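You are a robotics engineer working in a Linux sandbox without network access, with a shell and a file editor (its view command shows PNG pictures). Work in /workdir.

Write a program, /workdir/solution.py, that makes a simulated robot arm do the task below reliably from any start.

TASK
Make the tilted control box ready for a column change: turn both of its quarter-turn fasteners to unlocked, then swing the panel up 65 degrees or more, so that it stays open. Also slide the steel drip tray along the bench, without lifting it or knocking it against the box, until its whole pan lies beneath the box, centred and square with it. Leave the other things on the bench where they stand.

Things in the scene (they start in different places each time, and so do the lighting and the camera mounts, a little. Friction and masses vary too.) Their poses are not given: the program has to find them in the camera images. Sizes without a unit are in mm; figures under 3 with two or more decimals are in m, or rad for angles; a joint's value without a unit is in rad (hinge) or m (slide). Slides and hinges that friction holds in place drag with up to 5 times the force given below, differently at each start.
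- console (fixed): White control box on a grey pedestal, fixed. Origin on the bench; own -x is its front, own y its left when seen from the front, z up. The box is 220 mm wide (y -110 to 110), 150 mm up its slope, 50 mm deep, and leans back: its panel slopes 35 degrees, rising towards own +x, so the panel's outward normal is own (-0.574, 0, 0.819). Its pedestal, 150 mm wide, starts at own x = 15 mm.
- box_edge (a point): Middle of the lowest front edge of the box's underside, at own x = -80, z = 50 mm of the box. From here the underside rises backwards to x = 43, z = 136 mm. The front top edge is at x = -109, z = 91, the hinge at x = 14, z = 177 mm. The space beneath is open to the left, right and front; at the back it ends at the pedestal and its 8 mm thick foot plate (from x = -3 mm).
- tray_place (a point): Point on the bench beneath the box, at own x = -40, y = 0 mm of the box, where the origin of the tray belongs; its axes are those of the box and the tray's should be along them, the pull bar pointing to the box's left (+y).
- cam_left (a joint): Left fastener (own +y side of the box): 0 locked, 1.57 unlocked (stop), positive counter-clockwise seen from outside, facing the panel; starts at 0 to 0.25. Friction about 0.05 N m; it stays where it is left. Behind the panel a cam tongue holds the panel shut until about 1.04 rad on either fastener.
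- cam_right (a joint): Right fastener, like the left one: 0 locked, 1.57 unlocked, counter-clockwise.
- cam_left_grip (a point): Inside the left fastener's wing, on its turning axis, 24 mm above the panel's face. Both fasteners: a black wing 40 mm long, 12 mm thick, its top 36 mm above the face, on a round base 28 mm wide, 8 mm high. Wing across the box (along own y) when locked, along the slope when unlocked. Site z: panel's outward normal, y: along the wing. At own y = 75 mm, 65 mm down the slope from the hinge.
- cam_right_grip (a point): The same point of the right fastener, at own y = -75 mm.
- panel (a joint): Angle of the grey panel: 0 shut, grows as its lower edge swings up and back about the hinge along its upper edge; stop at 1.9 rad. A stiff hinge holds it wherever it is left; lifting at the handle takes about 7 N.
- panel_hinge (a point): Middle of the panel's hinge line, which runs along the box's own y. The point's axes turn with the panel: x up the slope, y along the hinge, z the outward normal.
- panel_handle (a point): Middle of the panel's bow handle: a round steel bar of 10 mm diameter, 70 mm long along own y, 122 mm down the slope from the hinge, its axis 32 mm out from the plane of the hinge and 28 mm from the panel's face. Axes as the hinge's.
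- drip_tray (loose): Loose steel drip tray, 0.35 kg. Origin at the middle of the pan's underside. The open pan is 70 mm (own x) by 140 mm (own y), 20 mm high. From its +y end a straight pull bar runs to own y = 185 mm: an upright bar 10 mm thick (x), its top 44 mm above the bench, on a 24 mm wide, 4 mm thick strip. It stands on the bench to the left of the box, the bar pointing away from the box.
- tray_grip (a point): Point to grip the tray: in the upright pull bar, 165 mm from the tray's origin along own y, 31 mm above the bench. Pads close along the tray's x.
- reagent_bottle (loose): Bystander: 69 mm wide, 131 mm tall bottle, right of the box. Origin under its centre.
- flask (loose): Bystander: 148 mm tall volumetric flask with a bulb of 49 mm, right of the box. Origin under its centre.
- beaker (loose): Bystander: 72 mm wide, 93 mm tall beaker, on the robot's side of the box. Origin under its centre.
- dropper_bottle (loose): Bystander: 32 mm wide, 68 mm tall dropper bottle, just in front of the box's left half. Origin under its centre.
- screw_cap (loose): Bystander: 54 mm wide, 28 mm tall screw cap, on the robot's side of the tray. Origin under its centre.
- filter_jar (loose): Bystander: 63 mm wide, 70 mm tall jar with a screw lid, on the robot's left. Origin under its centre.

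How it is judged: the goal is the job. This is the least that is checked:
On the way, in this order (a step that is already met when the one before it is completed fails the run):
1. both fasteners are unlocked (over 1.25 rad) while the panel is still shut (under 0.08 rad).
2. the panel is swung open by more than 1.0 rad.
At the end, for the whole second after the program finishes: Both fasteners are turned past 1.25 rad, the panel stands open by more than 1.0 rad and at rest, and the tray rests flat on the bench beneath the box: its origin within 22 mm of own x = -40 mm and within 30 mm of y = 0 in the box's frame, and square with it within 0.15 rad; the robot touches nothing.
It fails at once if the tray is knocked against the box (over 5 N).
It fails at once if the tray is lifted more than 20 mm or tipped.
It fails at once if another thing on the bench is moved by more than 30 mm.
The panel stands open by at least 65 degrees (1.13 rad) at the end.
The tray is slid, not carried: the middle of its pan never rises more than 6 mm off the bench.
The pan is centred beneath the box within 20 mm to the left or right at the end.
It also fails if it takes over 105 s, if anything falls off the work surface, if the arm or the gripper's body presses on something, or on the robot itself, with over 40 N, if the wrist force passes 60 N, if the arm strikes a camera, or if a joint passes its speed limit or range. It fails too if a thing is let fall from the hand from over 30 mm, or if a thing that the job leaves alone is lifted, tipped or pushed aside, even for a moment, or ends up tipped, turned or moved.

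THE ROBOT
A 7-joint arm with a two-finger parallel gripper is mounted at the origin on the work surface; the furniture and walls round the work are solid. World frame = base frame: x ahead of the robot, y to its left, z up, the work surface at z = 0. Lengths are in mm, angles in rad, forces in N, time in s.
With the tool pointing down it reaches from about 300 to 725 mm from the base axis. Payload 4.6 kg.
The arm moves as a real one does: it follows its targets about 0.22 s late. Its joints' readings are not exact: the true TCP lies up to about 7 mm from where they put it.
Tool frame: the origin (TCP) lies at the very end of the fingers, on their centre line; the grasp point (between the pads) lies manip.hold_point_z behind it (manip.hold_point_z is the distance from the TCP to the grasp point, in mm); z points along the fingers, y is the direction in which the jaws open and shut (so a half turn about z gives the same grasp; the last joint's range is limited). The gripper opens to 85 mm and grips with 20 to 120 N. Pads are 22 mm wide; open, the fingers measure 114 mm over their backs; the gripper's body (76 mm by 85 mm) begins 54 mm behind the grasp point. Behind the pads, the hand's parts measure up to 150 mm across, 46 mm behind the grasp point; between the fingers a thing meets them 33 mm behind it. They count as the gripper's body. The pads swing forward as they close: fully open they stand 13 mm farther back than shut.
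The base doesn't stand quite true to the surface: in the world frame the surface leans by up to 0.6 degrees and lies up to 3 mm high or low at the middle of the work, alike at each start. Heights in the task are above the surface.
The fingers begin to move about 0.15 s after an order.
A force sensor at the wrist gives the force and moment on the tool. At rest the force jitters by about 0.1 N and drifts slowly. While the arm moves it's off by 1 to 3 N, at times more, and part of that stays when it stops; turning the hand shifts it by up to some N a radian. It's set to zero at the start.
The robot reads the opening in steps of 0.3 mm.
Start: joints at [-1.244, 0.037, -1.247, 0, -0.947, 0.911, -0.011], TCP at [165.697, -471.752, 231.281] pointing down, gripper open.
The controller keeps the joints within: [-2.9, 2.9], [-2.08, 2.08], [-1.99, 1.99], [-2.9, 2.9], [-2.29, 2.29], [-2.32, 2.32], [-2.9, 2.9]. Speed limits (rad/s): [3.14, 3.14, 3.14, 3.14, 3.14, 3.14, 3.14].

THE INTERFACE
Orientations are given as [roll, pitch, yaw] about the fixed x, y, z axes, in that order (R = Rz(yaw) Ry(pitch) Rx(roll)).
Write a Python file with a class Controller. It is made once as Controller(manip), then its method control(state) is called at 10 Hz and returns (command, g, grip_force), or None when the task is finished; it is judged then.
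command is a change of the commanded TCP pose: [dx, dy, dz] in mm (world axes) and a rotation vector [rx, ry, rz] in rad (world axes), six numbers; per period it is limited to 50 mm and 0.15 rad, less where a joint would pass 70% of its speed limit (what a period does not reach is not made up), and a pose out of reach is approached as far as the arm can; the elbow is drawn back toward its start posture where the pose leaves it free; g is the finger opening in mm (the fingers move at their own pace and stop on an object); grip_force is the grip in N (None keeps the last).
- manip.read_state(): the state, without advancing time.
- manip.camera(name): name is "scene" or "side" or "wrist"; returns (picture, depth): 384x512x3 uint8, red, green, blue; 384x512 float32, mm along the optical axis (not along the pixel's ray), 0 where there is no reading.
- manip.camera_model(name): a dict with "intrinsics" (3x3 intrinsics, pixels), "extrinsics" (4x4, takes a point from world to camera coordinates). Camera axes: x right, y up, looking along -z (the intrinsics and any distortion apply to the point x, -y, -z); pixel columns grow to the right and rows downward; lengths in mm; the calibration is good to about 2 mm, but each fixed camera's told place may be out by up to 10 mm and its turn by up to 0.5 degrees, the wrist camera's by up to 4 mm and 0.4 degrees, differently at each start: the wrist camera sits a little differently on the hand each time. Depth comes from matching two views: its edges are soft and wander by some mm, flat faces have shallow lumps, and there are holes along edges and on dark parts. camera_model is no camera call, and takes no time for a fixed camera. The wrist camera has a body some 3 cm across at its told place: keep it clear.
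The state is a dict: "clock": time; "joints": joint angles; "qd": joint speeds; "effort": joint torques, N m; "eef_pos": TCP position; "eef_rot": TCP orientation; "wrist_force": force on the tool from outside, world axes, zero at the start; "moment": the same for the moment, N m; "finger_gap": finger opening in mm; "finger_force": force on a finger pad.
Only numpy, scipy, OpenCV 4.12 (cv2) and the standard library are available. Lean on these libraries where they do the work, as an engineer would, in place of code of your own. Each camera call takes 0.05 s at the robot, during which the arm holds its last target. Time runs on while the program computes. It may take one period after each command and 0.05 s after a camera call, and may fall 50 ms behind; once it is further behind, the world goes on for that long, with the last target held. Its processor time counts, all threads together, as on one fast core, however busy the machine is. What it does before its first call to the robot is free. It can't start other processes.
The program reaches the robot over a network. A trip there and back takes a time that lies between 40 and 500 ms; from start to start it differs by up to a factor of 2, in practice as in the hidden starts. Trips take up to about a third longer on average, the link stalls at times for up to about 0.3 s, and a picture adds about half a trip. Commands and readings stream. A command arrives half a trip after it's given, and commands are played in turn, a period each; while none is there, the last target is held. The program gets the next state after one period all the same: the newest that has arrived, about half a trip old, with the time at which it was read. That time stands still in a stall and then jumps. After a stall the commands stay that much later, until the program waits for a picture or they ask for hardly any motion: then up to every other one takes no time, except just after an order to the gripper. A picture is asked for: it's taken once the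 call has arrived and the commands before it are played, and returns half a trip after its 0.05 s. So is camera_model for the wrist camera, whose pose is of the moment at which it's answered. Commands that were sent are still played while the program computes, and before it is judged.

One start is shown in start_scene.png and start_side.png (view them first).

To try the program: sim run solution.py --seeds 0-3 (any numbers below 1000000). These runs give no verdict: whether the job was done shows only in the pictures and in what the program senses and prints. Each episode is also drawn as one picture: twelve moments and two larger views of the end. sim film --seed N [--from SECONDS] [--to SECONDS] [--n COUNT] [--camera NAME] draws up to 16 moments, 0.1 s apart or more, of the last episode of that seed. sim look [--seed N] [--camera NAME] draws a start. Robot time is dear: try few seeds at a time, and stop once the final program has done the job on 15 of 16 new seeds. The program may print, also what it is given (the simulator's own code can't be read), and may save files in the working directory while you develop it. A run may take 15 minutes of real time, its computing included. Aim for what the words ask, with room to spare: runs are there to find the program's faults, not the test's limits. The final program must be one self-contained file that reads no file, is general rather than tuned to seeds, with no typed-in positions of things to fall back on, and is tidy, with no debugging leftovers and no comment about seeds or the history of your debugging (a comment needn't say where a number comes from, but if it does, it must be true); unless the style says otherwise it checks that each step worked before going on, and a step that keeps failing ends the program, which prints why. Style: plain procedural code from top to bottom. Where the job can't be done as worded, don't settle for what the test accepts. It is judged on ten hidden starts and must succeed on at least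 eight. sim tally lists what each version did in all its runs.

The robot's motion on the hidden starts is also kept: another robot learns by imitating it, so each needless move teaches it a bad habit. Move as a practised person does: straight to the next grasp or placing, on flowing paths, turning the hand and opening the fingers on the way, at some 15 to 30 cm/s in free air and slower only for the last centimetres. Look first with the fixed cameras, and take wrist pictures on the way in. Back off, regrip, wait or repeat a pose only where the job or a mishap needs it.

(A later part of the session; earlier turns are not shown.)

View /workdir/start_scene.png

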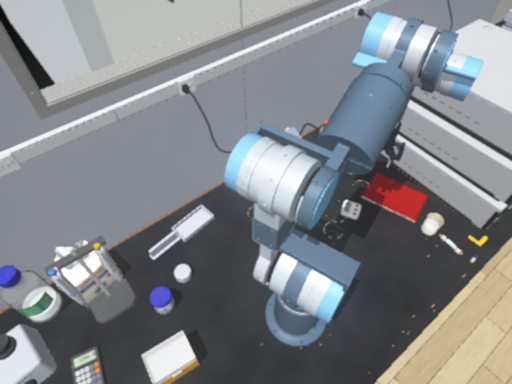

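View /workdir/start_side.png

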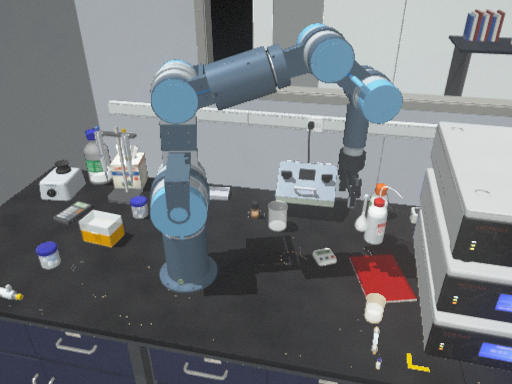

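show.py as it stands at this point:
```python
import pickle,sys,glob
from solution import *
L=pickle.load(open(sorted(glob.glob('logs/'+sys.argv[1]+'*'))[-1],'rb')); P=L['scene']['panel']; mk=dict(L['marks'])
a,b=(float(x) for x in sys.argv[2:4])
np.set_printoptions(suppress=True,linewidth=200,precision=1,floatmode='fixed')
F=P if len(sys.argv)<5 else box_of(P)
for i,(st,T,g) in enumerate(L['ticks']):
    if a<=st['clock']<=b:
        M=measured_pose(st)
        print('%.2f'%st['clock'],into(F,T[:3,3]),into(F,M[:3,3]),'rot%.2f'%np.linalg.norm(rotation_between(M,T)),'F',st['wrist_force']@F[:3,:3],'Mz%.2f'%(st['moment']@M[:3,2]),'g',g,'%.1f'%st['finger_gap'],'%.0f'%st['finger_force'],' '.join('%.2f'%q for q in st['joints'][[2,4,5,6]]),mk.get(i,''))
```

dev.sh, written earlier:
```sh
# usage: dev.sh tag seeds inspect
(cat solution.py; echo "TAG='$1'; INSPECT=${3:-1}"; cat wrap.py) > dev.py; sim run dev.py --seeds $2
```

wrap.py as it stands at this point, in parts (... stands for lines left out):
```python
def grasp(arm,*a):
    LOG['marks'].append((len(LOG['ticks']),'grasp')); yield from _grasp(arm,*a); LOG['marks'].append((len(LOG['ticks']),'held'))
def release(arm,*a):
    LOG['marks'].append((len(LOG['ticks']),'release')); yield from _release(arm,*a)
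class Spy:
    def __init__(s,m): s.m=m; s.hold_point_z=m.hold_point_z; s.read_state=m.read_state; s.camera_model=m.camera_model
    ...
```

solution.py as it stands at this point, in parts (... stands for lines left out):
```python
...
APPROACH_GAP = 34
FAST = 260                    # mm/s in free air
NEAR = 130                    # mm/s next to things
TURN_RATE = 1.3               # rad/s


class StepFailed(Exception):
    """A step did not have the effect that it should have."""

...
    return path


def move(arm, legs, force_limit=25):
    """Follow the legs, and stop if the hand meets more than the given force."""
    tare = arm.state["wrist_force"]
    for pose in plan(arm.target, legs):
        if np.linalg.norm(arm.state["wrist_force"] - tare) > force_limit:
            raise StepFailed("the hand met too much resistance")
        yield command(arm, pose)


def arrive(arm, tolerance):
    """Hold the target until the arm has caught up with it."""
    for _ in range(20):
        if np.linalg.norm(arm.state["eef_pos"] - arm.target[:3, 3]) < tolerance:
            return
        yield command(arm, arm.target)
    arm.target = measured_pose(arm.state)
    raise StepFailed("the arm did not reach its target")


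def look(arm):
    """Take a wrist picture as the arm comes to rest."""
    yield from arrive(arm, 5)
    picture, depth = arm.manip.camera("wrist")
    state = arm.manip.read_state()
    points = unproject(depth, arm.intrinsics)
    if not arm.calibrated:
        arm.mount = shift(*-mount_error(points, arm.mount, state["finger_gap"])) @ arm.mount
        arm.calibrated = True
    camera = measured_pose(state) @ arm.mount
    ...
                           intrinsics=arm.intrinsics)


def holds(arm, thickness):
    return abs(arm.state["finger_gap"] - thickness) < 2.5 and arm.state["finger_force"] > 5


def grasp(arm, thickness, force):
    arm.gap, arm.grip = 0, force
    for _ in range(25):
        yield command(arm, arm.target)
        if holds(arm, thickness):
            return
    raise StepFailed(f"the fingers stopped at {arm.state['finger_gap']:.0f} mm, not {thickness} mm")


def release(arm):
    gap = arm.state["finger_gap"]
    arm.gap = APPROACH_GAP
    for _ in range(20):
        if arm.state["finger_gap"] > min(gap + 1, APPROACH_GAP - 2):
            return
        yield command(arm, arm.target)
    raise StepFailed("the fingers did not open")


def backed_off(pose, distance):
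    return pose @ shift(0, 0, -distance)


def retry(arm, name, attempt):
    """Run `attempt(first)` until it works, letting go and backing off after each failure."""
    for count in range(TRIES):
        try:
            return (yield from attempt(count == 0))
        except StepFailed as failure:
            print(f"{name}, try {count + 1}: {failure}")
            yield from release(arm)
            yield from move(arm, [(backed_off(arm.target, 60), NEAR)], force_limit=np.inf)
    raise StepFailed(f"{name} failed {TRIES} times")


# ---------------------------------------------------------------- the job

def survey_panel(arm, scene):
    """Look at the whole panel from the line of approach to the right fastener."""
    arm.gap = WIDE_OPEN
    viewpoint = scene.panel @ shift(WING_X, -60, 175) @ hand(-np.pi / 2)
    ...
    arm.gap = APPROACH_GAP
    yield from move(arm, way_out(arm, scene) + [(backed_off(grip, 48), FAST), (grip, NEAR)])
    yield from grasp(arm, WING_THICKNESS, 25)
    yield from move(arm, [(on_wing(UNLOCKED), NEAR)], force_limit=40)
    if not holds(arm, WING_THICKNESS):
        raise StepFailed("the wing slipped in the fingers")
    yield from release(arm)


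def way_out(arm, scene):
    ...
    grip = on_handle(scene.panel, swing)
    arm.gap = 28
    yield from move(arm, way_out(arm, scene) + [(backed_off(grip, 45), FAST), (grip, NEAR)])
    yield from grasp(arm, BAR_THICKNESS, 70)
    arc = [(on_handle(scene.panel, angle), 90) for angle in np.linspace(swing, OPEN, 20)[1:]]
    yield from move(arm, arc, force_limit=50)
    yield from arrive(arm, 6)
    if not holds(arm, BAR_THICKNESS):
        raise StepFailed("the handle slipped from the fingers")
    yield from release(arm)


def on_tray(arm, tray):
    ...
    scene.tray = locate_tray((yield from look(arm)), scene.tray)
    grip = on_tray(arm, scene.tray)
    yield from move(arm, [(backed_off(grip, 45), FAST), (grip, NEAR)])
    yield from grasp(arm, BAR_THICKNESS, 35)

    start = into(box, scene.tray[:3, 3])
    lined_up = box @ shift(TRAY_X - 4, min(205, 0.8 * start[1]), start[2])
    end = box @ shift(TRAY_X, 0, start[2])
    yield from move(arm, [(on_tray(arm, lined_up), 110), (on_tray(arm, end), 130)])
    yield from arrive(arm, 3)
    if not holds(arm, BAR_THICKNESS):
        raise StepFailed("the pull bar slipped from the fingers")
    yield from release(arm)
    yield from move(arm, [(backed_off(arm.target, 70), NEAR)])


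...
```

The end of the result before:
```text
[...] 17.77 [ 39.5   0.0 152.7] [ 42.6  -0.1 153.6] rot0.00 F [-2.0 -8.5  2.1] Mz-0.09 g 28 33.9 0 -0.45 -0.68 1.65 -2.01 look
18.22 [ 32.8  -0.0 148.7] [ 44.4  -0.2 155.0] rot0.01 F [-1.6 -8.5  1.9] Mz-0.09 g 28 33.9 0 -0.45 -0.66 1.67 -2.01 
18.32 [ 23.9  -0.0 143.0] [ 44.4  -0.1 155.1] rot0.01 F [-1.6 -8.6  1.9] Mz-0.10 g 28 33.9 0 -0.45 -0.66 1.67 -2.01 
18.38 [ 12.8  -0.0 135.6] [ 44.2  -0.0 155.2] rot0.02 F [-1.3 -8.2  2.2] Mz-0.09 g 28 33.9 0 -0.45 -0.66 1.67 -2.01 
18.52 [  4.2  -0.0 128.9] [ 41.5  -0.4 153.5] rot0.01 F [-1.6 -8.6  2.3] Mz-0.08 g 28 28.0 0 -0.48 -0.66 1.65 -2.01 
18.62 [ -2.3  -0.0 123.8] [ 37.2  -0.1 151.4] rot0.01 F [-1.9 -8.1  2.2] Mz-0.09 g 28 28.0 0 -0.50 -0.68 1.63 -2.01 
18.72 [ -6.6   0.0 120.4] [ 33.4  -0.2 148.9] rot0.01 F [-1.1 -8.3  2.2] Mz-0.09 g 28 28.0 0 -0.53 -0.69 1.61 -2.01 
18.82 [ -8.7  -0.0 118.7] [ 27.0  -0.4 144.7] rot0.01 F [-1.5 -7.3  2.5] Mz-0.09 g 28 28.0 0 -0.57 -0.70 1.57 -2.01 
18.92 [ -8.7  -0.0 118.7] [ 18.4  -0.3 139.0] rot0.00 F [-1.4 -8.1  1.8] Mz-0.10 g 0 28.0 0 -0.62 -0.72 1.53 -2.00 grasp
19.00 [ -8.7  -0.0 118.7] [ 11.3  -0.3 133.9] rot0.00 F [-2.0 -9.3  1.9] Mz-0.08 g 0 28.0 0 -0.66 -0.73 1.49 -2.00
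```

```bash
cd /workdir; python3 - <<'E'
s=open('solution.py').read()
def rep(a,b):
    global s
    assert a in s,a
    s=s.replace(a,b)
rep(s[s.index("def move(arm"):s.index("def arrive(")],'''def move(arm, legs, force_limit=25):
    """Follow the legs in free air, and stop if the hand meets more than the given force."""
    tare = arm.state["wrist_force"]
    for pose in plan(arm.target, legs):
        if np.linalg.norm(arm.state["wrist_force"] - tare) > force_limit:
            raise StepFailed("the hand ran into something")
        yield command(arm, pose)


def guide(arm, legs, force_limit, give_way):
    """Follow the legs with a thing in the hand, and give way to what resists.

    `give_way(force, pose)` is the part of the wrist force that the path should yield to.
    """
    offset = np.zeros(3)
    for pose in plan(arm.target, legs):
        force = arm.state["wrist_force"] - arm.tare
        if np.linalg.norm(force) > force_limit:
            raise StepFailed("the hand met too much resistance")
        push = give_way(force, pose)
        size = np.linalg.norm(push)
        if size > FORCE_NOISE:
            offset += GIVE * push * (1 - FORCE_NOISE / size)
        yield command(arm, shift(*offset) @ pose)


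''')
rep(s[s.index("def holds("):s.index("def backed_off")],'''def holds(arm, thickness):
    """Whether the pads press on a thing of this thickness; they are soft and sink in a little."""
    return -4 < arm.state["finger_gap"] - thickness < 2 and arm.state["finger_force"] > 10


def grasp(arm, thickness, force):
    """Close the fingers gently, so that they meet the thing just as the arm comes to rest."""
    arm.tare = arm.state["wrist_force"]
    arm.grip = force
    for clearance in (13, 8, 4):
        arm.gap = thickness + clearance
        yield command(arm, arm.target)
    arm.gap = 0
    for _ in range(25):
        yield command(arm, arm.target)
        if holds(arm, thickness):
            return
    raise StepFailed(f"the fingers stopped at {arm.state['finger_gap']:.0f} mm, not {thickness} mm")


def release(arm, thickness=None):
    """Open the fingers; return the last pose at which they held the thing, if they did."""
    arm.gap = max(arm.gap, APPROACH_GAP)
    gap = arm.state["finger_gap"]
    last_held = None
    for _ in range(25):
        if thickness and holds(arm, thickness):
            last_held = measured_pose(arm.state)
        elif arm.state["finger_gap"] > min(gap + 1, APPROACH_GAP - 2):
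            return last_held
        yield command(arm, arm.target)
    raise StepFailed("the fingers did not open")


def let_go(arm, thickness):
    """Release the thing, and check that it was in the fingers to the end of its path."""
    last_held = yield from release(arm, thickness)
    if (last_held is None or np.linalg.norm(last_held[:3, 3] - arm.target[:3, 3]) > 15
            or np.linalg.norm(rotation_between(last_held, arm.target)) > 0.2):
        raise StepFailed("the fingers lost their hold on the way")


''')
rep('''    yield from move(arm, [(on_wing(UNLOCKED), NEAR)], force_limit=40)
    if not holds(arm, WING_THICKNESS):
        raise StepFailed("the wing slipped in the fingers")
    yield from release(arm)
''','''    yield from guide(arm, [(on_wing(UNLOCKED), NEAR)], 45, lambda force, _: force)
    yield from let_go(arm, WING_THICKNESS)
''')
rep('''    yield from move(arm, arc, force_limit=50)
    yield from arrive(arm, 6)
    if not holds(arm, BAR_THICKNESS):
        raise StepFailed("the handle slipped from the fingers")
    yield from release(arm)
''','''
    def across_arc(force, _):
        radius = arm.state["eef_pos"] - scene.panel[:3, 3]
        along = np.cross(scene.panel[:3, 1], radius) / np.linalg.norm(radius)
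        return force - along * (force @ along)

    yield from guide(arm, arc, 52, across_arc)
    yield command(arm, arm.target)
    yield from let_go(arm, BAR_THICKNESS)
''')
rep("BAR_THICKNESS, 70)","BAR_THICKNESS, 60)")
rep("BAR_THICKNESS, 35)","BAR_THICKNESS, 25)")
rep('''    yield from move(arm, [(on_tray(arm, lined_up), 110), (on_tray(arm, end), 130)])
    yield from arrive(arm, 3)
    if not holds(arm, BAR_THICKNESS):
        raise StepFailed("the pull bar slipped from the fingers")
    yield from release(arm)
''','''    legs = [(on_tray(arm, lined_up), 110), (on_tray(arm, end), 130)]
    yield from guide(arm, legs, 40, lambda force, _: force * [0, 0, 1])
    yield command(arm, arm.target)
    yield from let_go(arm, BAR_THICKNESS)
''')
rep("TURN_RATE = 1.3               # rad/s\n","TURN_RATE = 1.3               # rad/s\nGIVE = 0.005                  # mm per period and newton; more would ring with the link's delay\nFORCE_NOISE = 3\n")
s=s.replace("give_way(force, pose)","give_way(force)").replace("lambda force, _:","lambda force:").replace("across_arc(force, _)","across_arc(force)")
open('solution.py','w').write(s)
E
sed -i 's/yield from _release(arm,\*a)/return (yield from _release(arm,*a))/' wrap.py; bash dev.sh b 0; python3 show.py b 3.7 11 | awk 'NR%2==0 || /[a-z]{4}/'; python3 show.py b 13 27 box
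```

```text
seed 0: ran (33.88 s, 0.07 s of it while the program computed)
  peaks (forces smoothed over 0.04 s; joint_speed as a share of its limit): {'wrist_N': 25.53, 'joint_speed': 0.5}
  printed:
    Done: fasteners unlocked, panel open, tray beneath the box.
    job time 27.4
    log b_2239956
seed 0 drawn, picture: /workdir/pics/film_11_0.png
1 run
3.87 [-65.0 -75.0  19.0] [-65.0 -74.9  50.1] rot0.01 F [ 1.7 -0.0 -0.7] Mz-0.00 g 25 33.9 0 -1.85 -0.92 0.38 0.26 grasp
4.07 [-65.0 -75.0  19.0] [-64.8 -75.2  30.0] rot0.00 F [ 1.9 -0.3  0.4] Mz-0.00 g 16 33.9 0 -1.86 -0.90 0.35 0.25 
4.26 [-65.0 -75.0  19.0] [-64.8 -75.2  21.6] rot0.00 F [ 1.8 -0.4 -0.3] Mz0.00 g 0 27.0 0 -1.86 -0.89 0.34 0.25 
4.45 [-65.0 -75.0  19.0] [-64.7 -75.2  19.7] rot0.00 F [ 1.3  0.0 -0.1] Mz0.00 g 0 16.3 0 -1.86 -0.88 0.34 0.25 
4.56 [-65.1 -75.0  19.1] [-65.6 -75.5  19.4] rot0.03 F [-11.9   0.5  24.8] Mz-0.11 g 0 11.5 29 -1.86 -0.88 0.34 0.25 held
4.67 [-65.1 -75.0  19.2] [-65.7 -75.5  19.4] rot0.08 F [-2.9  4.0 24.5] Mz-0.07 g 0 11.5 28 -1.86 -0.88 0.34 0.25 
4.87 [-65.1 -74.9  19.5] [-65.7 -75.6  19.4] rot0.29 F [-2.7  4.2 24.9] Mz0.01 g 0 11.5 28 -1.86 -0.88 0.34 0.25 
5.07 [-65.2 -74.9  19.6] [-65.7 -75.5  19.5] rot0.49 F [-2.6  4.3 17.2] Mz0.08 g 0 11.5 27 -1.86 -0.88 0.34 0.20 
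5.27 [-65.2 -74.9  19.7] [-65.6 -75.4  19.5] rot0.59 F [ 0.1  4.0 11.5] Mz0.08 g 0 11.5 27 -1.86 -0.88 0.34 0.05 
5.47 [-65.2 -74.8  19.8] [-65.4 -75.3  19.6] rot0.61 F [0.4 4.4 7.3] Mz0.09 g 0 11.5 26 -1.87 -0.87 0.35 -0.17 
5.67 [-65.2 -74.8  19.8] [-65.3 -75.0  19.6] rot0.56 F [2.1 4.8 4.1] Mz0.09 g 0 11.5 26 -1.87 -0.87 0.35 -0.43 
5.87 [-65.2 -74.8  19.9] [-65.1 -74.8  19.6] rot0.41 F [1.8 4.2 2.9] Mz0.09 g 0 11.5 25 -1.87 -0.86 0.36 -0.67 
5.97 [-65.2 -74.8  19.9] [-65.1 -74.7  19.6] rot0.29 F [2.5 4.9 3.2] Mz0.09 g 34 11.5 25 -1.87 -0.86 0.36 -0.79 release
6.07 [-65.2 -74.8  19.9] [-65.1 -74.6  19.7] rot0.19 F [1.3 5.5 3.3] Mz0.08 g 34 11.5 25 -1.87 -0.86 0.36 -0.89 
6.27 [-65.2 -74.8  19.9] [-65.1 -74.4  19.7] rot0.05 F [0.6 4.5 3.3] Mz0.08 g 34 11.5 25 -1.88 -0.85 0.36 -1.03 
6.47 [-65.2 -74.8  29.2] [-64.9 -75.1  19.7] rot0.01 F [-3.9 -2.2  0.3] Mz-0.04 g 34 33.4 0 -1.88 -0.85 0.36 -1.07 
6.67 [-65.2 -74.1  50.3] [-64.9 -75.0  20.0] rot0.00 F [-3.7 -2.2 -0.3] Mz-0.03 g 34 33.9 0 -1.88 -0.85 0.37 -1.08 
6.87 [-65.2 -62.9  64.5] [-65.7 -74.8  24.9] rot0.10 F [-3.6 -2.0 -0.1] Mz-0.03 g 34 33.9 0 -1.88 -0.86 0.37 -1.08 
7.07 [-65.1 -39.1  67.0] [-65.4 -74.7  40.8] rot0.32 F [-3.8 -2.4  0.3] Mz-0.04 g 34 33.9 0 -1.87 -0.88 0.39 -1.07 
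7.27 [-65.1 -12.6  67.0] [-63.5 -68.4  58.5] rot0.52 F [-4.1 -2.1  0.4] Mz-0.04 g 34 33.9 0 -1.87 -0.91 0.40 -1.01 
7.46 [-65.1  13.8  67.0] [-63.8 -51.4  66.3] rot0.62 F [-3.4 -0.7  0.5] Mz-0.02 g 34 33.9 0 -1.89 -0.95 0.39 -0.82 
7.67 [-65.0  40.2  67.0] [-63.7 -25.7  68.0] rot0.63 F [-3.6 -0.7 -0.2] Mz-0.02 g 34 33.9 0 -1.93 -1.01 0.34 -0.54 
7.84 [-65.0  63.8  64.3] [-63.7  -2.8  68.1] rot0.63 F [-1.0  0.0 -0.0] Mz-0.01 g 34 33.9 0 -1.95 -1.07 0.28 -0.27 
8.07 [-65.0  74.6  49.6] [-63.7  27.1  67.9] rot0.44 F [-0.7  0.8  0.4] Mz-0.00 g 34 33.9 0 -1.96 -1.16 0.19 0.08 
8.24 [-65.0  75.0  28.3] [-63.9  49.3  67.0] rot0.23 F [1.2 0.3 0.5] Mz0.00 g 34 33.9 0 -1.97 -1.23 0.12 0.34 
8.47 [-65.0  75.0  19.0] [-63.8  67.9  57.3] rot0.06 F [ 1.1 -0.2  0.8] Mz-0.00 g 34 33.9 0 -1.97 -1.28 0.03 0.57 
8.56 [-65.0  75.0  19.0] [-63.7  71.2  49.4] rot0.03 F [ 1.8 -0.5  0.1] Mz-0.00 g 25 33.9 0 -1.97 -1.29 -0.01 0.61 grasp
8.66 [-65.0  75.0  19.0] [-63.7  73.0  40.0] rot0.01 F [ 1.6 -1.3 -0.6] Mz-0.01 g 20 33.9 0 -1.98 -1.29 -0.04 0.63 
8.85 [-65.0  75.0  19.0] [-64.6  74.5  25.6] rot0.00 F [ 1.2 -0.1 -0.4] Mz0.00 g 0 33.9 0 -1.98 -1.29 -0.07 0.65 
9.07 [-65.0  75.0  19.0] [-64.7  74.8  20.2] rot0.00 F [ 1.8 -0.5  0.1] Mz0.01 g 0 20.0 0 -1.98 -1.28 -0.09 0.65 
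9.27 [-65.0  75.0  19.1] [-63.7  74.8  19.6] rot0.03 F [ 5.9  6.7 15.7] Mz0.19 g 0 11.5 30 -1.98 -1.28 -0.09 0.65 held
9.45 [-65.0  75.1  19.2] [-63.7  74.8  19.6] rot0.18 F [ 3.7  4.4 16.3] Mz0.18 g 0 11.5 30 -1.98 -1.28 -0.09 0.65 
9.67 [-64.9  75.1  19.3] [-63.7  74.8  19.6] rot0.42 F [ 4.3  4.1 16.4] Mz0.20 g 0 11.5 30 -1.98 -1.28 -0.09 0.64 
9.87 [-64.9  75.2  19.5] [-63.6  74.8  19.6] rot0.59 F [ 7.3  5.4 15.5] Mz0.20 g 0 11.5 29 -1.98 -1.28 -0.09 0.54 
10.07 [-64.9  75.2  19.5] [-63.4  74.9  19.7] rot0.65 F [9.0 8.0 7.4] Mz0.23 g 0 11.5 28 -1.98 -1.28 -0.09 0.33 
10.27 [-64.8  75.3  19.6] [-63.2  75.0  19.7] rot0.65 F [8.3 7.8 2.7] Mz0.22 g 0 11.5 28 -1.98 -1.28 -0.09 0.08 
10.46 [-64.8  75.3  19.6] [-63.1  75.2  19.7] rot0.55 F [ 9.3  8.5 -0.8] Mz0.22 g 0 11.5 27 -1.98 -1.28 -0.09 -0.17 
10.67 [-64.7  75.4  19.6] [-62.9  75.4  19.8] rot0.31 F [10.2  8.1 -1.1] Mz0.22 g 34 11.5 27 -1.98 -1.28 -0.09 -0.44 release
10.85 [-64.7  75.4  19.6] [-62.8  75.6  19.8] rot0.13 F [ 8.2  8.0 -1.6] Mz0.21 g 34 11.5 27 -1.98 -1.28 -0.09 -0.63 
13.06 [-103.6   -0.0  130.0] [-108.0   12.8  168.7] rot0.25 F [-3.0 -7.6 -0.6] Mz-0.07 g 28 28.0 0 -1.64 -1.22 0.31 -2.04 
13.16 [-101.9   -0.1  123.9] [-109.5    7.8  164.4] rot0.16 F [-2.4 -8.1 -0.1] Mz-0.09 g 28 28.0 0 -1.63 -1.20 0.32 -2.12 
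13.26 [-101.0   -0.1  120.8] [-109.3    3.7  159.0] rot0.08 F [-2.7 -8.0 -0.3] Mz-0.09 g 28 28.0 0 -1.63 -1.19 0.33 -2.18 
13.37 [-101.0   -0.1  120.8] [-108.2    1.6  150.0] rot0.04 F [-2.5 -8.0 -0.8] Mz-0.08 g 23 28.0 0 -1.65 -1.17 0.33 -2.22 grasp
13.47 [-101.0   -0.1  120.8] [-105.9    0.4  140.4] rot0.02 F [-2.8 -8.2 -0.3] Mz-0.09 g 18 28.0 0 -1.66 -1.15 0.32 -2.23 
13.55 [-101.0   -0.1  120.8] [-104.1    0.2  133.3] rot0.01 F [-2.4 -8.1 -0.8] Mz-0.07 g 14 28.0 0 -1.67 -1.14 0.32 -2.24 
13.64 [-101.0   -0.1  120.8] [-102.6    0.1  127.5] rot0.00 F [-2.5 -8.6 -1.2] Mz-0.09 g 0 28.0 0 -1.68 -1.12 0.32 -2.24 
13.78 [-101.0   -0.1  120.8] [-101.1   -0.4  123.3] rot0.00 F [-2.2 -8.6 -0.3] Mz-0.09 g 0 23.0 0 -1.69 -1.11 0.32 -2.24 
13.87 [-101.0   -0.1  120.8] [-101.0   -0.3  121.8] rot0.00 F [-2.5 -8.5 -0.5] Mz-0.08 g 0 18.2 0 -1.70 -1.10 0.32 -2.24 
13.96 [-101.0   -0.1  120.8] [-100.9   -0.3  121.3] rot0.00 F [-2.7 -8.5 -0.1] Mz-0.08 g 0 14.2 0 -1.70 -1.10 0.32 -2.24 
14.05 [-101.8   -0.1  122.9] [-100.8   -0.3  121.2] rot0.01 F [-5.6 -6.1 11.7] Mz-0.11 g 0 8.5 42 -1.70 -1.09 0.33 -2.24 held
14.17 [-103.3   -0.1  127.1] [-100.8   -0.3  121.3] rot0.02 F [-4.5 -7.3  4.5] Mz-0.11 g 0 8.0 63 -1.71 -1.09 0.33 -2.24 
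14.26 [-105.3   -0.0  133.5] [-100.8   -0.3  121.3] rot0.04 F [-4.8 -7.3  5.3] Mz-0.10 g 0 8.0 63 -1.71 -1.08 0.34 -2.24 
14.37 [-107.6    0.1  142.1] [-100.9   -0.3  121.4] rot0.07 F [-3.0 -8.6  0.2] Mz-0.11 g 0 8.0 62 -1.71 -1.08 0.34 -2.24 
14.45 [-109.4    0.2  150.8] [-101.0   -0.3  121.5] rot0.10 F [  4.4 -11.8  -8.8] Mz-0.13 g 0 8.0 61 -1.71 -1.07 0.35 -2.24 
14.57 [-110.5    0.2  159.7] [-102.0   -0.2  124.1] rot0.12 F [  4.7 -13.5  -9.1] Mz-0.12 g 0 8.0 61 -1.70 -1.07 0.37 -2.23 
14.67 [-111.0    0.3  168.6] [-103.7   -0.2  128.4] rot0.14 F [  4.0 -14.1 -10.5] Mz-0.13 g 0 8.0 61 -1.68 -1.07 0.39 -2.22 
14.77 [-110.8    0.4  177.5] [-105.7   -0.2  134.6] rot0.14 F [  4.2 -13.4 -11.1] Mz-0.12 g 0 8.0 61 -1.65 -1.07 0.42 -2.20 
14.87 [-110.0    0.5  186.3] [-107.8   -0.1  142.1] rot0.15 F [  3.7 -14.0 -14.1] Mz-0.12 g 0 8.0 61 -1.61 -1.06 0.46 -2.19 
14.97 [-108.6    0.5  195.1] [-109.4   -0.1  150.3] rot0.15 F [  3.6 -13.7 -14.2] Mz-0.12 g 0 8.0 60 -1.57 -1.06 0.51 -2.17 
15.06 [-106.6    0.6  203.8] [-110.5    0.0  158.1] rot0.15 F [  3.7 -13.3 -14.6] Mz-0.14 g 0 8.0 60 -1.53 -1.06 0.55 -2.15 
15.16 [-103.9    0.7  212.3] [-111.1    0.1  166.9] rot0.15 F [  2.6 -13.0 -16.8] Mz-0.14 g 0 8.0 60 -1.48 -1.06 0.59 -2.13 
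15.27 [-100.6    0.7  220.6] [-111.0    0.1  176.4] rot0.15 F [  1.9 -13.4 -15.3] Mz-0.15 g 0 8.0 60 -1.43 -1.05 0.65 -2.11 
15.36 [-96.7   0.8 228.6] [-110.4    0.2  184.5] rot0.15 F [  1.4 -13.9 -15.3] Mz-0.16 g 0 8.0 59 -1.38 -1.05 0.69 -2.10 
15.45 [-92.3   0.9 236.3] [-109.3    0.2  192.5] rot0.15 F [  0.2 -12.7 -14.2] Mz-0.16 g 0 8.0 59 -1.33 -1.04 0.74 -2.09 
15.57 [-87.3   0.9 243.7] [-107.0    0.3  203.3] rot0.14 F [ -2.0 -13.9 -14.1] Mz-0.17 g 0 8.0 59 -1.27 -1.03 0.80 -2.07 
15.67 [-81.8   1.0 250.7] [-104.7    0.3  211.1] rot0.15 F [ -2.6 -13.1 -15.9] Mz-0.18 g 0 8.0 58 -1.21 -1.02 0.85 -2.06 
15.78 [-75.8   1.0 257.3] [-101.4    0.3  220.0] rot0.14 F [ -5.1 -12.6 -14.6] Mz-0.19 g 0 8.0 58 -1.15 -1.00 0.91 -2.05 
15.87 [-69.3   1.1 263.4] [-98.0   0.4 227.4] rot0.15 F [ -6.7 -12.2 -14.0] Mz-0.20 g 0 8.0 58 -1.09 -0.99 0.97 -2.04 
15.97 [-64.3   1.1 267.8] [-93.8   0.4 235.2] rot0.14 F [ -9.1 -12.1 -12.6] Mz-0.19 g 0 8.0 58 -1.03 -0.97 1.03 -2.03 
16.06 [-60.9   1.1 270.7] [-89.5   0.4 242.1] rot0.12 F [-10.4 -12.5 -10.5] Mz-0.22 g 0 8.0 58 -0.97 -0.96 1.08 -2.02 
16.17 [-59.1   1.1 272.0] [-83.7   0.5 249.9] rot0.10 F [-13.4 -12.3  -8.3] Mz-0.22 g 0 8.0 58 -0.90 -0.93 1.15 -2.02 
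16.27 [-59.1   1.1 272.0] [-78.0   0.5 256.5] rot0.07 F [-15.2 -11.8  -5.7] Mz-0.24 g 0 8.0 59 -0.83 -0.91 1.22 -2.01 
16.37 [-59.1   1.1 272.0] [-72.5   0.5 262.1] rot0.04 F [-16.2 -12.0  -3.8] Mz-0.25 g 34 8.0 59 -0.77 -0.88 1.28 -2.01 release
16.40 [-59.1   1.1 272.0] [-70.9   0.5 263.7] rot0.03 F [-17.3 -12.0  -3.5] Mz-0.24 g 34 8.0 58 -0.75 -0.87 1.30 -2.01 
16.54 [-59.1   1.1 272.0] [-65.3   0.6 268.5] rot0.01 F [-17.0 -12.4  -2.7] Mz-0.25 g 34 8.0 58 -0.69 -0.84 1.37 -2.00 
16.67 [-59.1   1.1 272.0] [-62.9   0.6 270.5] rot0.00 F [-16.3 -13.3  -2.7] Mz-0.27 g 34 8.0 58 -0.67 -0.83 1.39 -2.00 
16.76 [-58.2   1.2 275.0] [-61.6   0.5 271.2] rot0.00 F [-3.7 -7.7  0.8] Mz-0.08 g 34 12.5 0 -0.66 -0.82 1.40 -2.00 
16.87 [-56.3   1.2 281.0] [-59.6   0.6 271.9] rot0.00 F [-2.4 -8.4  0.8] Mz-0.09 g 34 28.6 0 -0.66 -0.82 1.41 -2.00 
16.97 [-53.6   1.3 290.0] [-59.3   0.8 272.3] rot0.00 F [-2.7 -8.7  0.5] Mz-0.09 g 34 33.9 0 -0.66 -0.81 1.41 -2.00 
17.06 [-50.3   4.0 300.8] [-58.9   0.7 272.6] rot0.00 F [-2.5 -8.5  0.8] Mz-0.08 g 34 33.9 0 -0.66 -0.81 1.41 -2.00 
17.17 [-48.0  13.0 308.6] [-58.9   1.0 273.4] rot0.00 F [-2.7 -8.5  0.7] Mz-0.08 g 34 33.9 0 -0.66 -0.80 1.42 -2.00 
17.27 [-46.5  28.2 313.3] [-57.9   1.2 276.6] rot0.00 F [-2.7 -8.6  0.5] Mz-0.09 g 34 33.9 0 -0.65 -0.80 1.43 -2.00 
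17.35 [-46.0  49.6 315.1] [-56.2   1.5 281.3] rot0.00 F [-2.6 -8.6 -0.1] Mz-0.09 g 34 33.9 0 -0.63 -0.79 1.45 -2.00 
17.47 [-46.0  74.7 315.1] [-53.2   2.5 290.7] rot0.00 F [-2.2 -8.9  0.3] Mz-0.10 g 34 33.9 0 -0.60 -0.77 1.49 -2.00 
17.55 [-46.3  99.7 314.5] [-50.9   5.4 297.9] rot0.00 F [-2.5 -8.3 -0.2] Mz-0.10 g 34 33.9 0 -0.57 -0.76 1.51 -2.00 
17.65 [-48.0 124.0 311.5] [-48.9  13.1 305.3] rot0.01 F [-2.4 -8.7  0.7] Mz-0.09 g 34 33.9 0 -0.56 -0.75 1.54 -1.98 
17.77 [-51.0 147.7 306.2] [-46.1  29.9 310.9] rot0.02 F [-2.8 -9.2  0.5] Mz-0.09 g 34 33.9 0 -0.56 -0.75 1.55 -1.96 
17.87 [-55.4 170.7 298.4] [-45.7  50.2 314.0] rot0.04 F [-2.2 -8.0  0.8] Mz-0.09 g 34 33.9 0 -0.57 -0.77 1.54 -1.92 
17.94 [-60.8 193.2 288.7] [-45.3  67.2 314.8] rot0.07 F [-2.8 -7.9  1.6] Mz-0.09 g 34 33.9 0 -0.59 -0.78 1.53 -1.89 
18.03 [-66.2 215.8 279.1] [-45.4  89.0 314.5] rot0.09 F [-3.1 -8.8  0.9] Mz-0.09 g 34 33.9 0 -0.61 -0.79 1.52 -1.86 
18.18 [-71.5 238.3 269.5] [-47.4 123.0 310.9] rot0.10 F [-2.5 -9.2  0.2] Mz-0.09 g 34 33.9 0 -0.67 -0.82 1.48 -1.80 
18.26 [-76.9 260.9 259.9] [-49.7 142.7 306.7] rot0.11 F [-2.4 -8.9  0.7] Mz-0.08 g 34 33.9 0 -0.72 -0.84 1.44 -1.77 
18.37 [-82.3 283.4 250.2] [-54.0 167.8 299.1] rot0.12 F [-1.9 -8.8  2.2] Mz-0.10 g 34 33.9 0 -0.78 -0.87 1.38 -1.73 
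18.38 [-87.7 306.0 240.6] [-54.4 169.8 298.4] rot0.14 F [-1.7 -7.9  2.1] Mz-0.08 g 34 33.9 0 -0.79 -0.87 1.38 -1.73 
18.55 [-93.1 328.5 231.0] [-63.2 209.6 283.0] rot0.13 F [-3.1 -8.6  1.6] Mz-0.11 g 34 33.9 0 -0.90 -0.91 1.28 -1.66 
18.67 [-98.5 351.1 221.4] [-69.5 236.0 272.0] rot0.12 F [-2.1 -9.2  0.1] Mz-0.10 g 34 33.9 0 -0.97 -0.93 1.22 -1.62 
18.73 [-103.9  373.6  211.7] [-73.1 251.1 265.6] rot0.13 F [-2.1 -8.6  1.4] Mz-0.09 g 34 33.9 0 -1.01 -0.94 1.19 -1.60 
18.85 [-109.3  396.2  202.1] [-79.4 277.7 254.3] rot0.13 F [-2.7 -7.8  0.4] Mz-0.09 g 34 33.9 0 -1.07 -0.96 1.14 -1.56 
18.97 [-114.7  418.7  192.5] [-85.9 304.5 243.0] rot0.13 F [-2.4 -8.4 -0.1] Mz-0.09 g 34 33.9 0 -1.13 -0.97 1.09 -1.51 
19.04 [-120.1  441.2  182.8] [-90.0 321.3 235.7] rot0.13 F [-2.8 -9.3  0.8] Mz-0.10 g 34 33.9 0 -1.16 -0.97 1.06 -1.48 
19.15 [-125.5  463.8  173.2] [-95.9 345.7 225.3] rot0.13 F [-2.4 -9.8  1.2] Mz-0.10 g 34 33.9 0 -1.20 -0.97 1.02 -1.44 
19.26 [-130.9  486.3  163.6] [-101.9  370.0  214.8] rot0.13 F [-3.2 -9.1  0.5] Mz-0.09 g 34 33.9 0 -1.24 -0.97 0.99 -1.39 
19.37 [-136.3  508.9  154.0] [-108.5  394.1  204.2] rot0.13 F [-1.9 -9.1 -0.2] Mz-0.09 g 34 33.9 0 -1.27 -0.97 0.96 -1.34 
19.46 [-140.3  525.8  146.7] [-113.4  414.7  195.4] rot0.12 F [-2.5 -8.8  0.5] Mz-0.09 g 34 33.9 0 -1.29 -0.97 0.94 -1.31 
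19.57 [-143.0  537.1  141.9] [-119.2  439.1  185.3] rot0.11 F [-1.4 -9.5  0.6] Mz-0.08 g 34 33.9 0 -1.31 -0.96 0.91 -1.26 
19.64 [-144.3  542.7  139.5] [-123.2  455.9  178.2] rot0.10 F [-1.8 -8.1  0.7] Mz-0.08 g 34 33.9 0 -1.32 -0.95 0.90 -1.23 
19.77 [-144.3  542.7  139.5] [-129.9  483.8  166.3] rot0.07 F [-1.5 -9.2  0.9] Mz-0.09 g 34 33.9 0 -1.34 -0.94 0.88 -1.17 
19.87 [-144.3  542.7  139.5] [-135.0  504.2  157.5] rot0.04 F [-2.2 -9.9 -0.2] Mz-0.09 g 34 33.9 0 -1.34 -0.93 0.87 -1.14 
19.94 [-144.3  542.7  139.5] [-138.3  517.0  152.0] rot0.03 F [-1.9 -9.0  0.3] Mz-0.09 g 34 33.9 0 -1.34 -0.92 0.86 -1.11 
20.06 [-144.3  542.7  139.5] [-142.1  531.5  145.7] rot0.01 F [-1.4 -8.6 -0.2] Mz-0.09 g 34 33.9 0 -1.34 -0.91 0.85 -1.09 
20.15 [-144.3  542.7  139.5] [-143.5  537.5  142.7] rot0.01 F [-1.2 -9.2  0.9] Mz-0.09 g 34 33.9 0 -1.34 -0.90 0.85 -1.08 
20.23 [-142.8  542.0  133.6] [-144.1  540.1  141.2] rot0.00 F [-1.6 -9.0  0.4] Mz-0.08 g 34 33.9 0 -1.34 -0.90 0.85 -1.07 look
20.70 [-139.6  540.8  121.7] [-144.4  542.3  139.7] rot0.01 F [-1.2 -8.9  0.6] Mz-0.10 g 34 33.9 0 -1.34 -0.90 0.84 -1.07 
20.81 [-134.9  538.8  103.9] [-144.4  542.4  139.6] rot0.01 F [-1.4 -9.0  0.7] Mz-0.09 g 34 33.9 0 -1.34 -0.90 0.84 -1.07 
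20.90 [-129.5  536.3   82.0] [-144.0  542.7  139.2] rot0.02 F [-1.2 -9.1  0.9] Mz-0.09 g 34 33.9 0 -1.34 -0.90 0.84 -1.07 
21.00 [-125.6  534.0   63.0] [-142.8  542.7  135.3] rot0.02 F [-1.9 -9.2  1.4] Mz-0.08 g 34 33.9 0 -1.35 -0.90 0.84 -1.06 
21.09 [-123.0  531.8   46.9] [-140.7  541.7  127.6] rot0.02 F [-0.9 -8.8  1.3] Mz-0.09 g 34 33.9 0 -1.36 -0.89 0.82 -1.06 
21.20 [-122.0  529.8   33.7] [-136.6  539.8  113.0] rot0.02 F [-1.1 -9.1  2.0] Mz-0.08 g 34 33.9 0 -1.38 -0.88 0.80 -1.06 
21.30 [-121.5  528.3   24.5] [-132.2  537.8   95.1] rot0.01 F [-1.7 -7.9  0.6] Mz-0.09 g 34 33.9 0 -1.40 -0.87 0.77 -1.06 
21.38 [-121.2  527.3   18.4] [-128.9  535.9   79.6] rot0.01 F [-1.9 -8.5  0.4] Mz-0.09 g 34 33.9 0 -1.42 -0.86 0.75 -1.06 
21.48 [-121.1  526.8   15.4] [-125.7  533.6   62.4] rot0.00 F [-1.6 -9.2  0.6] Mz-0.07 g 34 33.9 0 -1.44 -0.84 0.73 -1.06 
21.60 [-121.1  526.8   15.4] [-123.3  531.3   45.5] rot0.00 F [-1.2 -8.5  0.7] Mz-0.08 g 23 33.9 0 -1.46 -0.83 0.70 -1.06 grasp
21.69 [-121.1  526.8   15.4] [-122.4  529.8   34.9] rot0.00 F [-1.9 -8.8  0.9] Mz-0.09 g 18 33.9 0 -1.48 -0.82 0.69 -1.06 
21.78 [-121.1  526.8   15.4] [-121.9  528.6   26.8] rot0.00 F [-1.2 -8.3  0.6] Mz-0.10 g 14 33.9 0 -1.49 -0.82 0.67 -1.06 
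21.90 [-121.1  526.8   15.4] [-121.6  527.7   20.2] rot0.00 F [-1.6 -8.8  0.8] Mz-0.09 g 0 33.9 0 -1.50 -0.81 0.67 -1.06 
21.99 [-121.1  526.8   15.4] [-121.4  527.3   17.7] rot0.00 F [-1.4 -9.0  0.8] Mz-0.09 g 0 24.6 0 -1.50 -0.81 0.66 -1.06 
22.09 [-121.1  526.8   15.4] [-121.1  527.0   16.6] rot0.00 F [-1.5 -8.9  0.9] Mz-0.10 g 0 18.2 0 -1.50 -0.81 0.66 -1.06 
22.15 [-121.1  526.8   15.4] [-121.0  526.9   16.3] rot0.00 F [-1.7 -8.7  0.5] Mz-0.09 g 0 15.0 0 -1.50 -0.81 0.66 -1.06 
22.15 [-121.1  526.8   15.4] [-121.0  526.9   16.3] rot0.00 F [-1.7 -8.7  0.5] Mz-0.09 g 0 15.0 0 -1.50 -0.81 0.66 -1.06 
22.39 [-120.0  524.3   15.4] [-120.8  526.9   16.0] rot0.00 F [-3.1 -7.8  9.9] Mz-0.10 g 0 9.6 27 -1.50 -0.81 0.66 -1.06 held
22.48 [-117.8  519.3   15.4] [-120.8  526.9   16.0] rot0.01 F [-3.1 -7.8 10.3] Mz-0.10 g 0 9.6 27 -1.50 -0.81 0.66 -1.06 
22.59 [-114.4  511.9   15.4] [-120.8  526.9   16.0] rot0.02 F [-3.3 -7.7 10.7] Mz-0.10 g 0 9.6 27 -1.50 -0.81 0.66 -1.06 
22.70 [-110.0  501.9   15.4] [-120.8  526.9   16.0] rot0.04 F [-3.6 -7.8 10.5] Mz-0.11 g 0 9.6 27 -1.50 -0.81 0.66 -1.06 
22.80 [-105.6  492.0   15.3] [-120.8  526.9   16.0] rot0.05 F [-3.5 -7.9 10.6] Mz-0.11 g 0 9.6 27 -1.50 -0.81 0.66 -1.06 
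22.91 [-101.2  482.0   15.3] [-120.3  526.6   16.0] rot0.07 F [-3.8 -5.8 12.0] Mz-0.03 g 0 9.6 27 -1.50 -0.81 0.66 -1.06 
23.00 [-96.8 472.0  15.3] [-119.2  525.1   16.0] rot0.08 F [-3.1 -6.1 10.0] Mz-0.07 g 0 9.6 27 -1.50 -0.81 0.66 -1.06 
23.10 [-92.3 462.1  15.3] [-117.1  521.4   16.0] rot0.09 F [-2.9 -5.4  9.6] Mz-0.08 g 0 9.6 27 -1.51 -0.81 0.66 -1.06 
23.18 [-87.9 452.1  15.2] [-114.8  516.3   16.0] rot0.10 F [-3.2 -5.8  9.0] Mz-0.09 g 0 9.6 27 -1.51 -0.81 0.65 -1.06 
23.29 [-83.5 442.2  15.2] [-110.8  507.4   15.9] rot0.10 F [-2.4 -5.9  9.4] Mz-0.09 g 0 9.6 27 -1.51 -0.81 0.65 -1.07 
23.39 [-79.1 432.2  15.2] [-106.7  498.1   15.9] rot0.10 F [-2.5 -6.0  8.9] Mz-0.09 g 0 9.6 27 -1.52 -0.82 0.65 -1.07 
23.49 [-74.7 422.3  15.1] [-102.4  488.4   15.9] rot0.10 F [-2.6 -5.4  8.7] Mz-0.08 g 0 9.6 27 -1.52 -0.82 0.65 -1.08 
23.58 [-70.2 412.3  15.1] [-98.3 479.4  15.8] rot0.10 F [-1.8 -5.8  8.7] Mz-0.09 g 0 9.6 27 -1.53 -0.82 0.64 -1.08 
23.70 [-65.8 402.3  15.0] [-93.2 467.8  15.8] rot0.10 F [-3.6 -6.3  8.9] Mz-0.09 g 0 9.6 27 -1.53 -0.82 0.64 -1.09 
23.79 [-61.4 392.4  15.0] [-89.1 458.7  15.8] rot0.10 F [-2.3 -5.6  9.2] Mz-0.07 g 0 9.6 27 -1.53 -0.82 0.64 -1.09 
23.90 [-57.0 382.4  15.0] [-84.3 447.9  15.7] rot0.10 F [-2.4 -5.8  8.7] Mz-0.07 g 0 9.6 27 -1.53 -0.82 0.64 -1.10 
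23.97 [-53.5 371.8  14.9] [-81.4 441.2  15.7] rot0.10 F [-2.2 -6.4  8.8] Mz-0.08 g 0 9.6 27 -1.53 -0.82 0.64 -1.11 
24.06 [-51.1 360.4  14.9] [-77.3 432.1  15.7] rot0.09 F [-3.2 -5.9  7.5] Mz-0.09 g 0 9.6 27 -1.53 -0.82 0.64 -1.11 
24.06 [-49.7 348.4  14.9] [-77.3 432.1  15.7] rot0.10 F [-3.2 -5.9  7.5] Mz-0.09 g 0 9.6 27 -1.53 -0.82 0.64 -1.11 
24.30 [-49.4 335.5  15.0] [-67.2 407.5  15.6] rot0.06 F [-2.8 -5.0 13.5] Mz-0.08 g 0 9.6 28 -1.53 -0.82 0.64 -1.13 
24.41 [-49.1 322.7  15.0] [-62.6 396.7  15.5] rot0.04 F [-3.5 -5.1 14.6] Mz-0.06 g 0 9.6 28 -1.53 -0.82 0.64 -1.13 
24.48 [-48.9 309.8  15.1] [-59.6 390.2  15.5] rot0.03 F [-3.5 -5.1 14.1] Mz-0.08 g 0 9.6 28 -1.53 -0.82 0.64 -1.14 
24.58 [-48.6 296.9  15.1] [-56.4 381.7  15.5] rot0.02 F [-2.9 -4.7 14.1] Mz-0.08 g 0 9.6 28 -1.53 -0.82 0.64 -1.14 
24.70 [-48.4 284.0  15.2] [-52.9 370.0  15.5] rot0.01 F [-3.4 -5.4 10.3] Mz-0.08 g 0 9.6 27 -1.53 -0.82 0.64 -1.15 
24.80 [-48.1 271.2  15.2] [-50.2 359.0  15.4] rot0.01 F [-3.1 -5.6  9.2] Mz-0.11 g 0 9.6 27 -1.54 -0.82 0.63 -1.17 
24.87 [-47.9 258.3  15.2] [-49.3 351.0  15.4] rot0.00 F [-2.6 -5.7  8.3] Mz-0.08 g 0 9.6 27 -1.54 -0.82 0.63 -1.18 
24.99 [-47.6 245.4  15.2] [-48.4 335.3  15.4] rot0.00 F [-2.9 -7.0  6.7] Mz-0.08 g 0 9.6 27 -1.56 -0.83 0.62 -1.21 
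25.09 [-47.4 232.6  15.2] [-48.1 322.5  15.3] rot0.00 F [-2.3 -6.0  5.1] Mz-0.10 g 0 9.6 27 -1.57 -0.83 0.61 -1.23 
25.17 [-47.1 219.7  15.2] [-47.9 312.8  15.3] rot0.00 F [-2.4 -7.0  4.8] Mz-0.10 g 0 9.6 26 -1.57 -0.83 0.61 -1.24 
25.29 [-46.9 206.8  15.2] [-48.0 296.4  15.2] rot0.00 F [-2.3 -7.2  3.2] Mz-0.08 g 0 9.6 26 -1.59 -0.84 0.60 -1.27 
25.39 [-46.6 193.9  15.2] [-48.0 283.3  15.2] rot0.00 F [-2.9 -7.4  1.4] Mz-0.09 g 0 9.6 26 -1.60 -0.84 0.59 -1.30 
25.50 [-46.4 181.1  15.2] [-47.9 269.3  15.2] rot0.00 F [-2.1 -7.6 -0.0] Mz-0.09 g 0 9.6 26 -1.61 -0.84 0.59 -1.32 
25.61 [-46.2 171.4  15.2] [-47.6 255.3  15.3] rot0.00 F [-2.1 -8.2 -0.8] Mz-0.10 g 0 9.6 26 -1.61 -0.84 0.58 -1.35 
25.71 [-46.1 165.0  15.2] [-47.4 242.5  15.3] rot0.00 F [-3.2 -8.0 -1.2] Mz-0.08 g 0 9.6 25 -1.62 -0.84 0.57 -1.38 
25.78 [-46.0 161.8  15.2] [-47.2 232.8  15.3] rot0.00 F [-2.6 -7.4 -1.7] Mz-0.09 g 0 9.6 25 -1.62 -0.84 0.57 -1.39 
25.78 [-46.0 161.8  15.2] [-47.2 232.8  15.3] rot0.00 F [-2.6 -7.4 -1.7] Mz-0.09 g 0 9.6 25 -1.62 -0.84 0.57 -1.39 
26.00 [-46.0 161.8  15.2] [-47.1 204.9  15.4] rot0.00 F [-2.9 -8.2 -1.6] Mz-0.09 g 34 9.6 25 -1.63 -0.84 0.56 -1.45 release
26.09 [-46.0 161.8  15.2] [-46.9 193.2  15.4] rot0.00 F [-2.6 -8.7 -1.3] Mz-0.07 g 34 9.6 25 -1.64 -0.84 0.56 -1.47 
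26.19 [-46.0 161.8  15.2] [-46.4 181.9  15.4] rot0.00 F [-3.1 -8.7 -2.5] Mz-0.09 g 34 9.6 25 -1.64 -0.84 0.56 -1.49 
26.29 [-46.0 161.8  15.2] [-46.2 173.0  15.4] rot0.00 F [-2.6 -8.2 -2.0] Mz-0.09 g 34 9.6 25 -1.64 -0.84 0.55 -1.51 
26.40 [-46.0 161.8  15.2] [-46.1 166.6  15.5] rot0.00 F [-2.1 -8.9 -1.6] Mz-0.10 g 34 9.6 25 -1.64 -0.84 0.55 -1.52 
26.50 [-46.0 162.3  18.1] [-45.9 163.6  15.6] rot0.00 F [-2.6 -8.4  1.0] Mz-0.09 g 34 19.2 0 -1.64 -0.84 0.55 -1.53 
26.60 [-46.0 163.3  23.9] [-45.8 162.4  15.6] rot0.00 F [-2.7 -8.4  0.9] Mz-0.09 g 34 33.4 0 -1.64 -0.83 0.55 -1.53 
26.70 [-46.0 164.8  32.5] [-45.8 161.9  15.6] rot0.00 F [-2.5 -8.2  0.6] Mz-0.08 g 34 33.9 0 -1.64 -0.83 0.55 -1.53 
26.79 [-46.0 166.8  44.0] [-45.7 161.8  15.6] rot0.00 F [-2.7 -8.3  0.4] Mz-0.09 g 34 33.9 0 -1.64 -0.83 0.55 -1.53 
26.90 [-46.0 168.8  55.5] [-45.6 161.7  15.7] rot0.00 F [-2.7 -8.5  0.6] Mz-0.08 g 34 33.9 0 -1.64 -0.83 0.55 -1.53 
26.92 [-46.0 170.9  66.9] [-45.6 161.7  15.8] rot0.00 F [-2.4 -8.3  0.5] Mz-0.08 g 34 33.9 0 -1.64 -0.83 0.55 -1.53 
26.92 [-46.0 172.4  75.6] [-45.6 161.7  15.8] rot0.00 F [-2.4 -8.3  0.5] Mz-0.08 g 34 33.9 0 -1.64 -0.83 0.55 -1.53
```

View /workdir/pics/film_11_0.png

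```bash
cd /workdir; cat > insp.py <<'E'
import pickle,sys,glob
from solution import *
rows=[]
for f in sorted(glob.glob('logs/'+sys.argv[1]+'*')):
    L=pickle.load(open(f,'rb')); P=L['scene']['panel']; B=box_of(P)
    W=[v for v in L['views'] if v[0]=='wrist']; row=[]
    for n,rgb,dep,st,_ in W[-4:]:
        row.append(rgb[...,::-1])
    rows.append(np.hstack(row))
cv2.imwrite('pics/a.png',np.vstack(rows))
E
python3 insp.py b
```

View /workdir/pics/a.png

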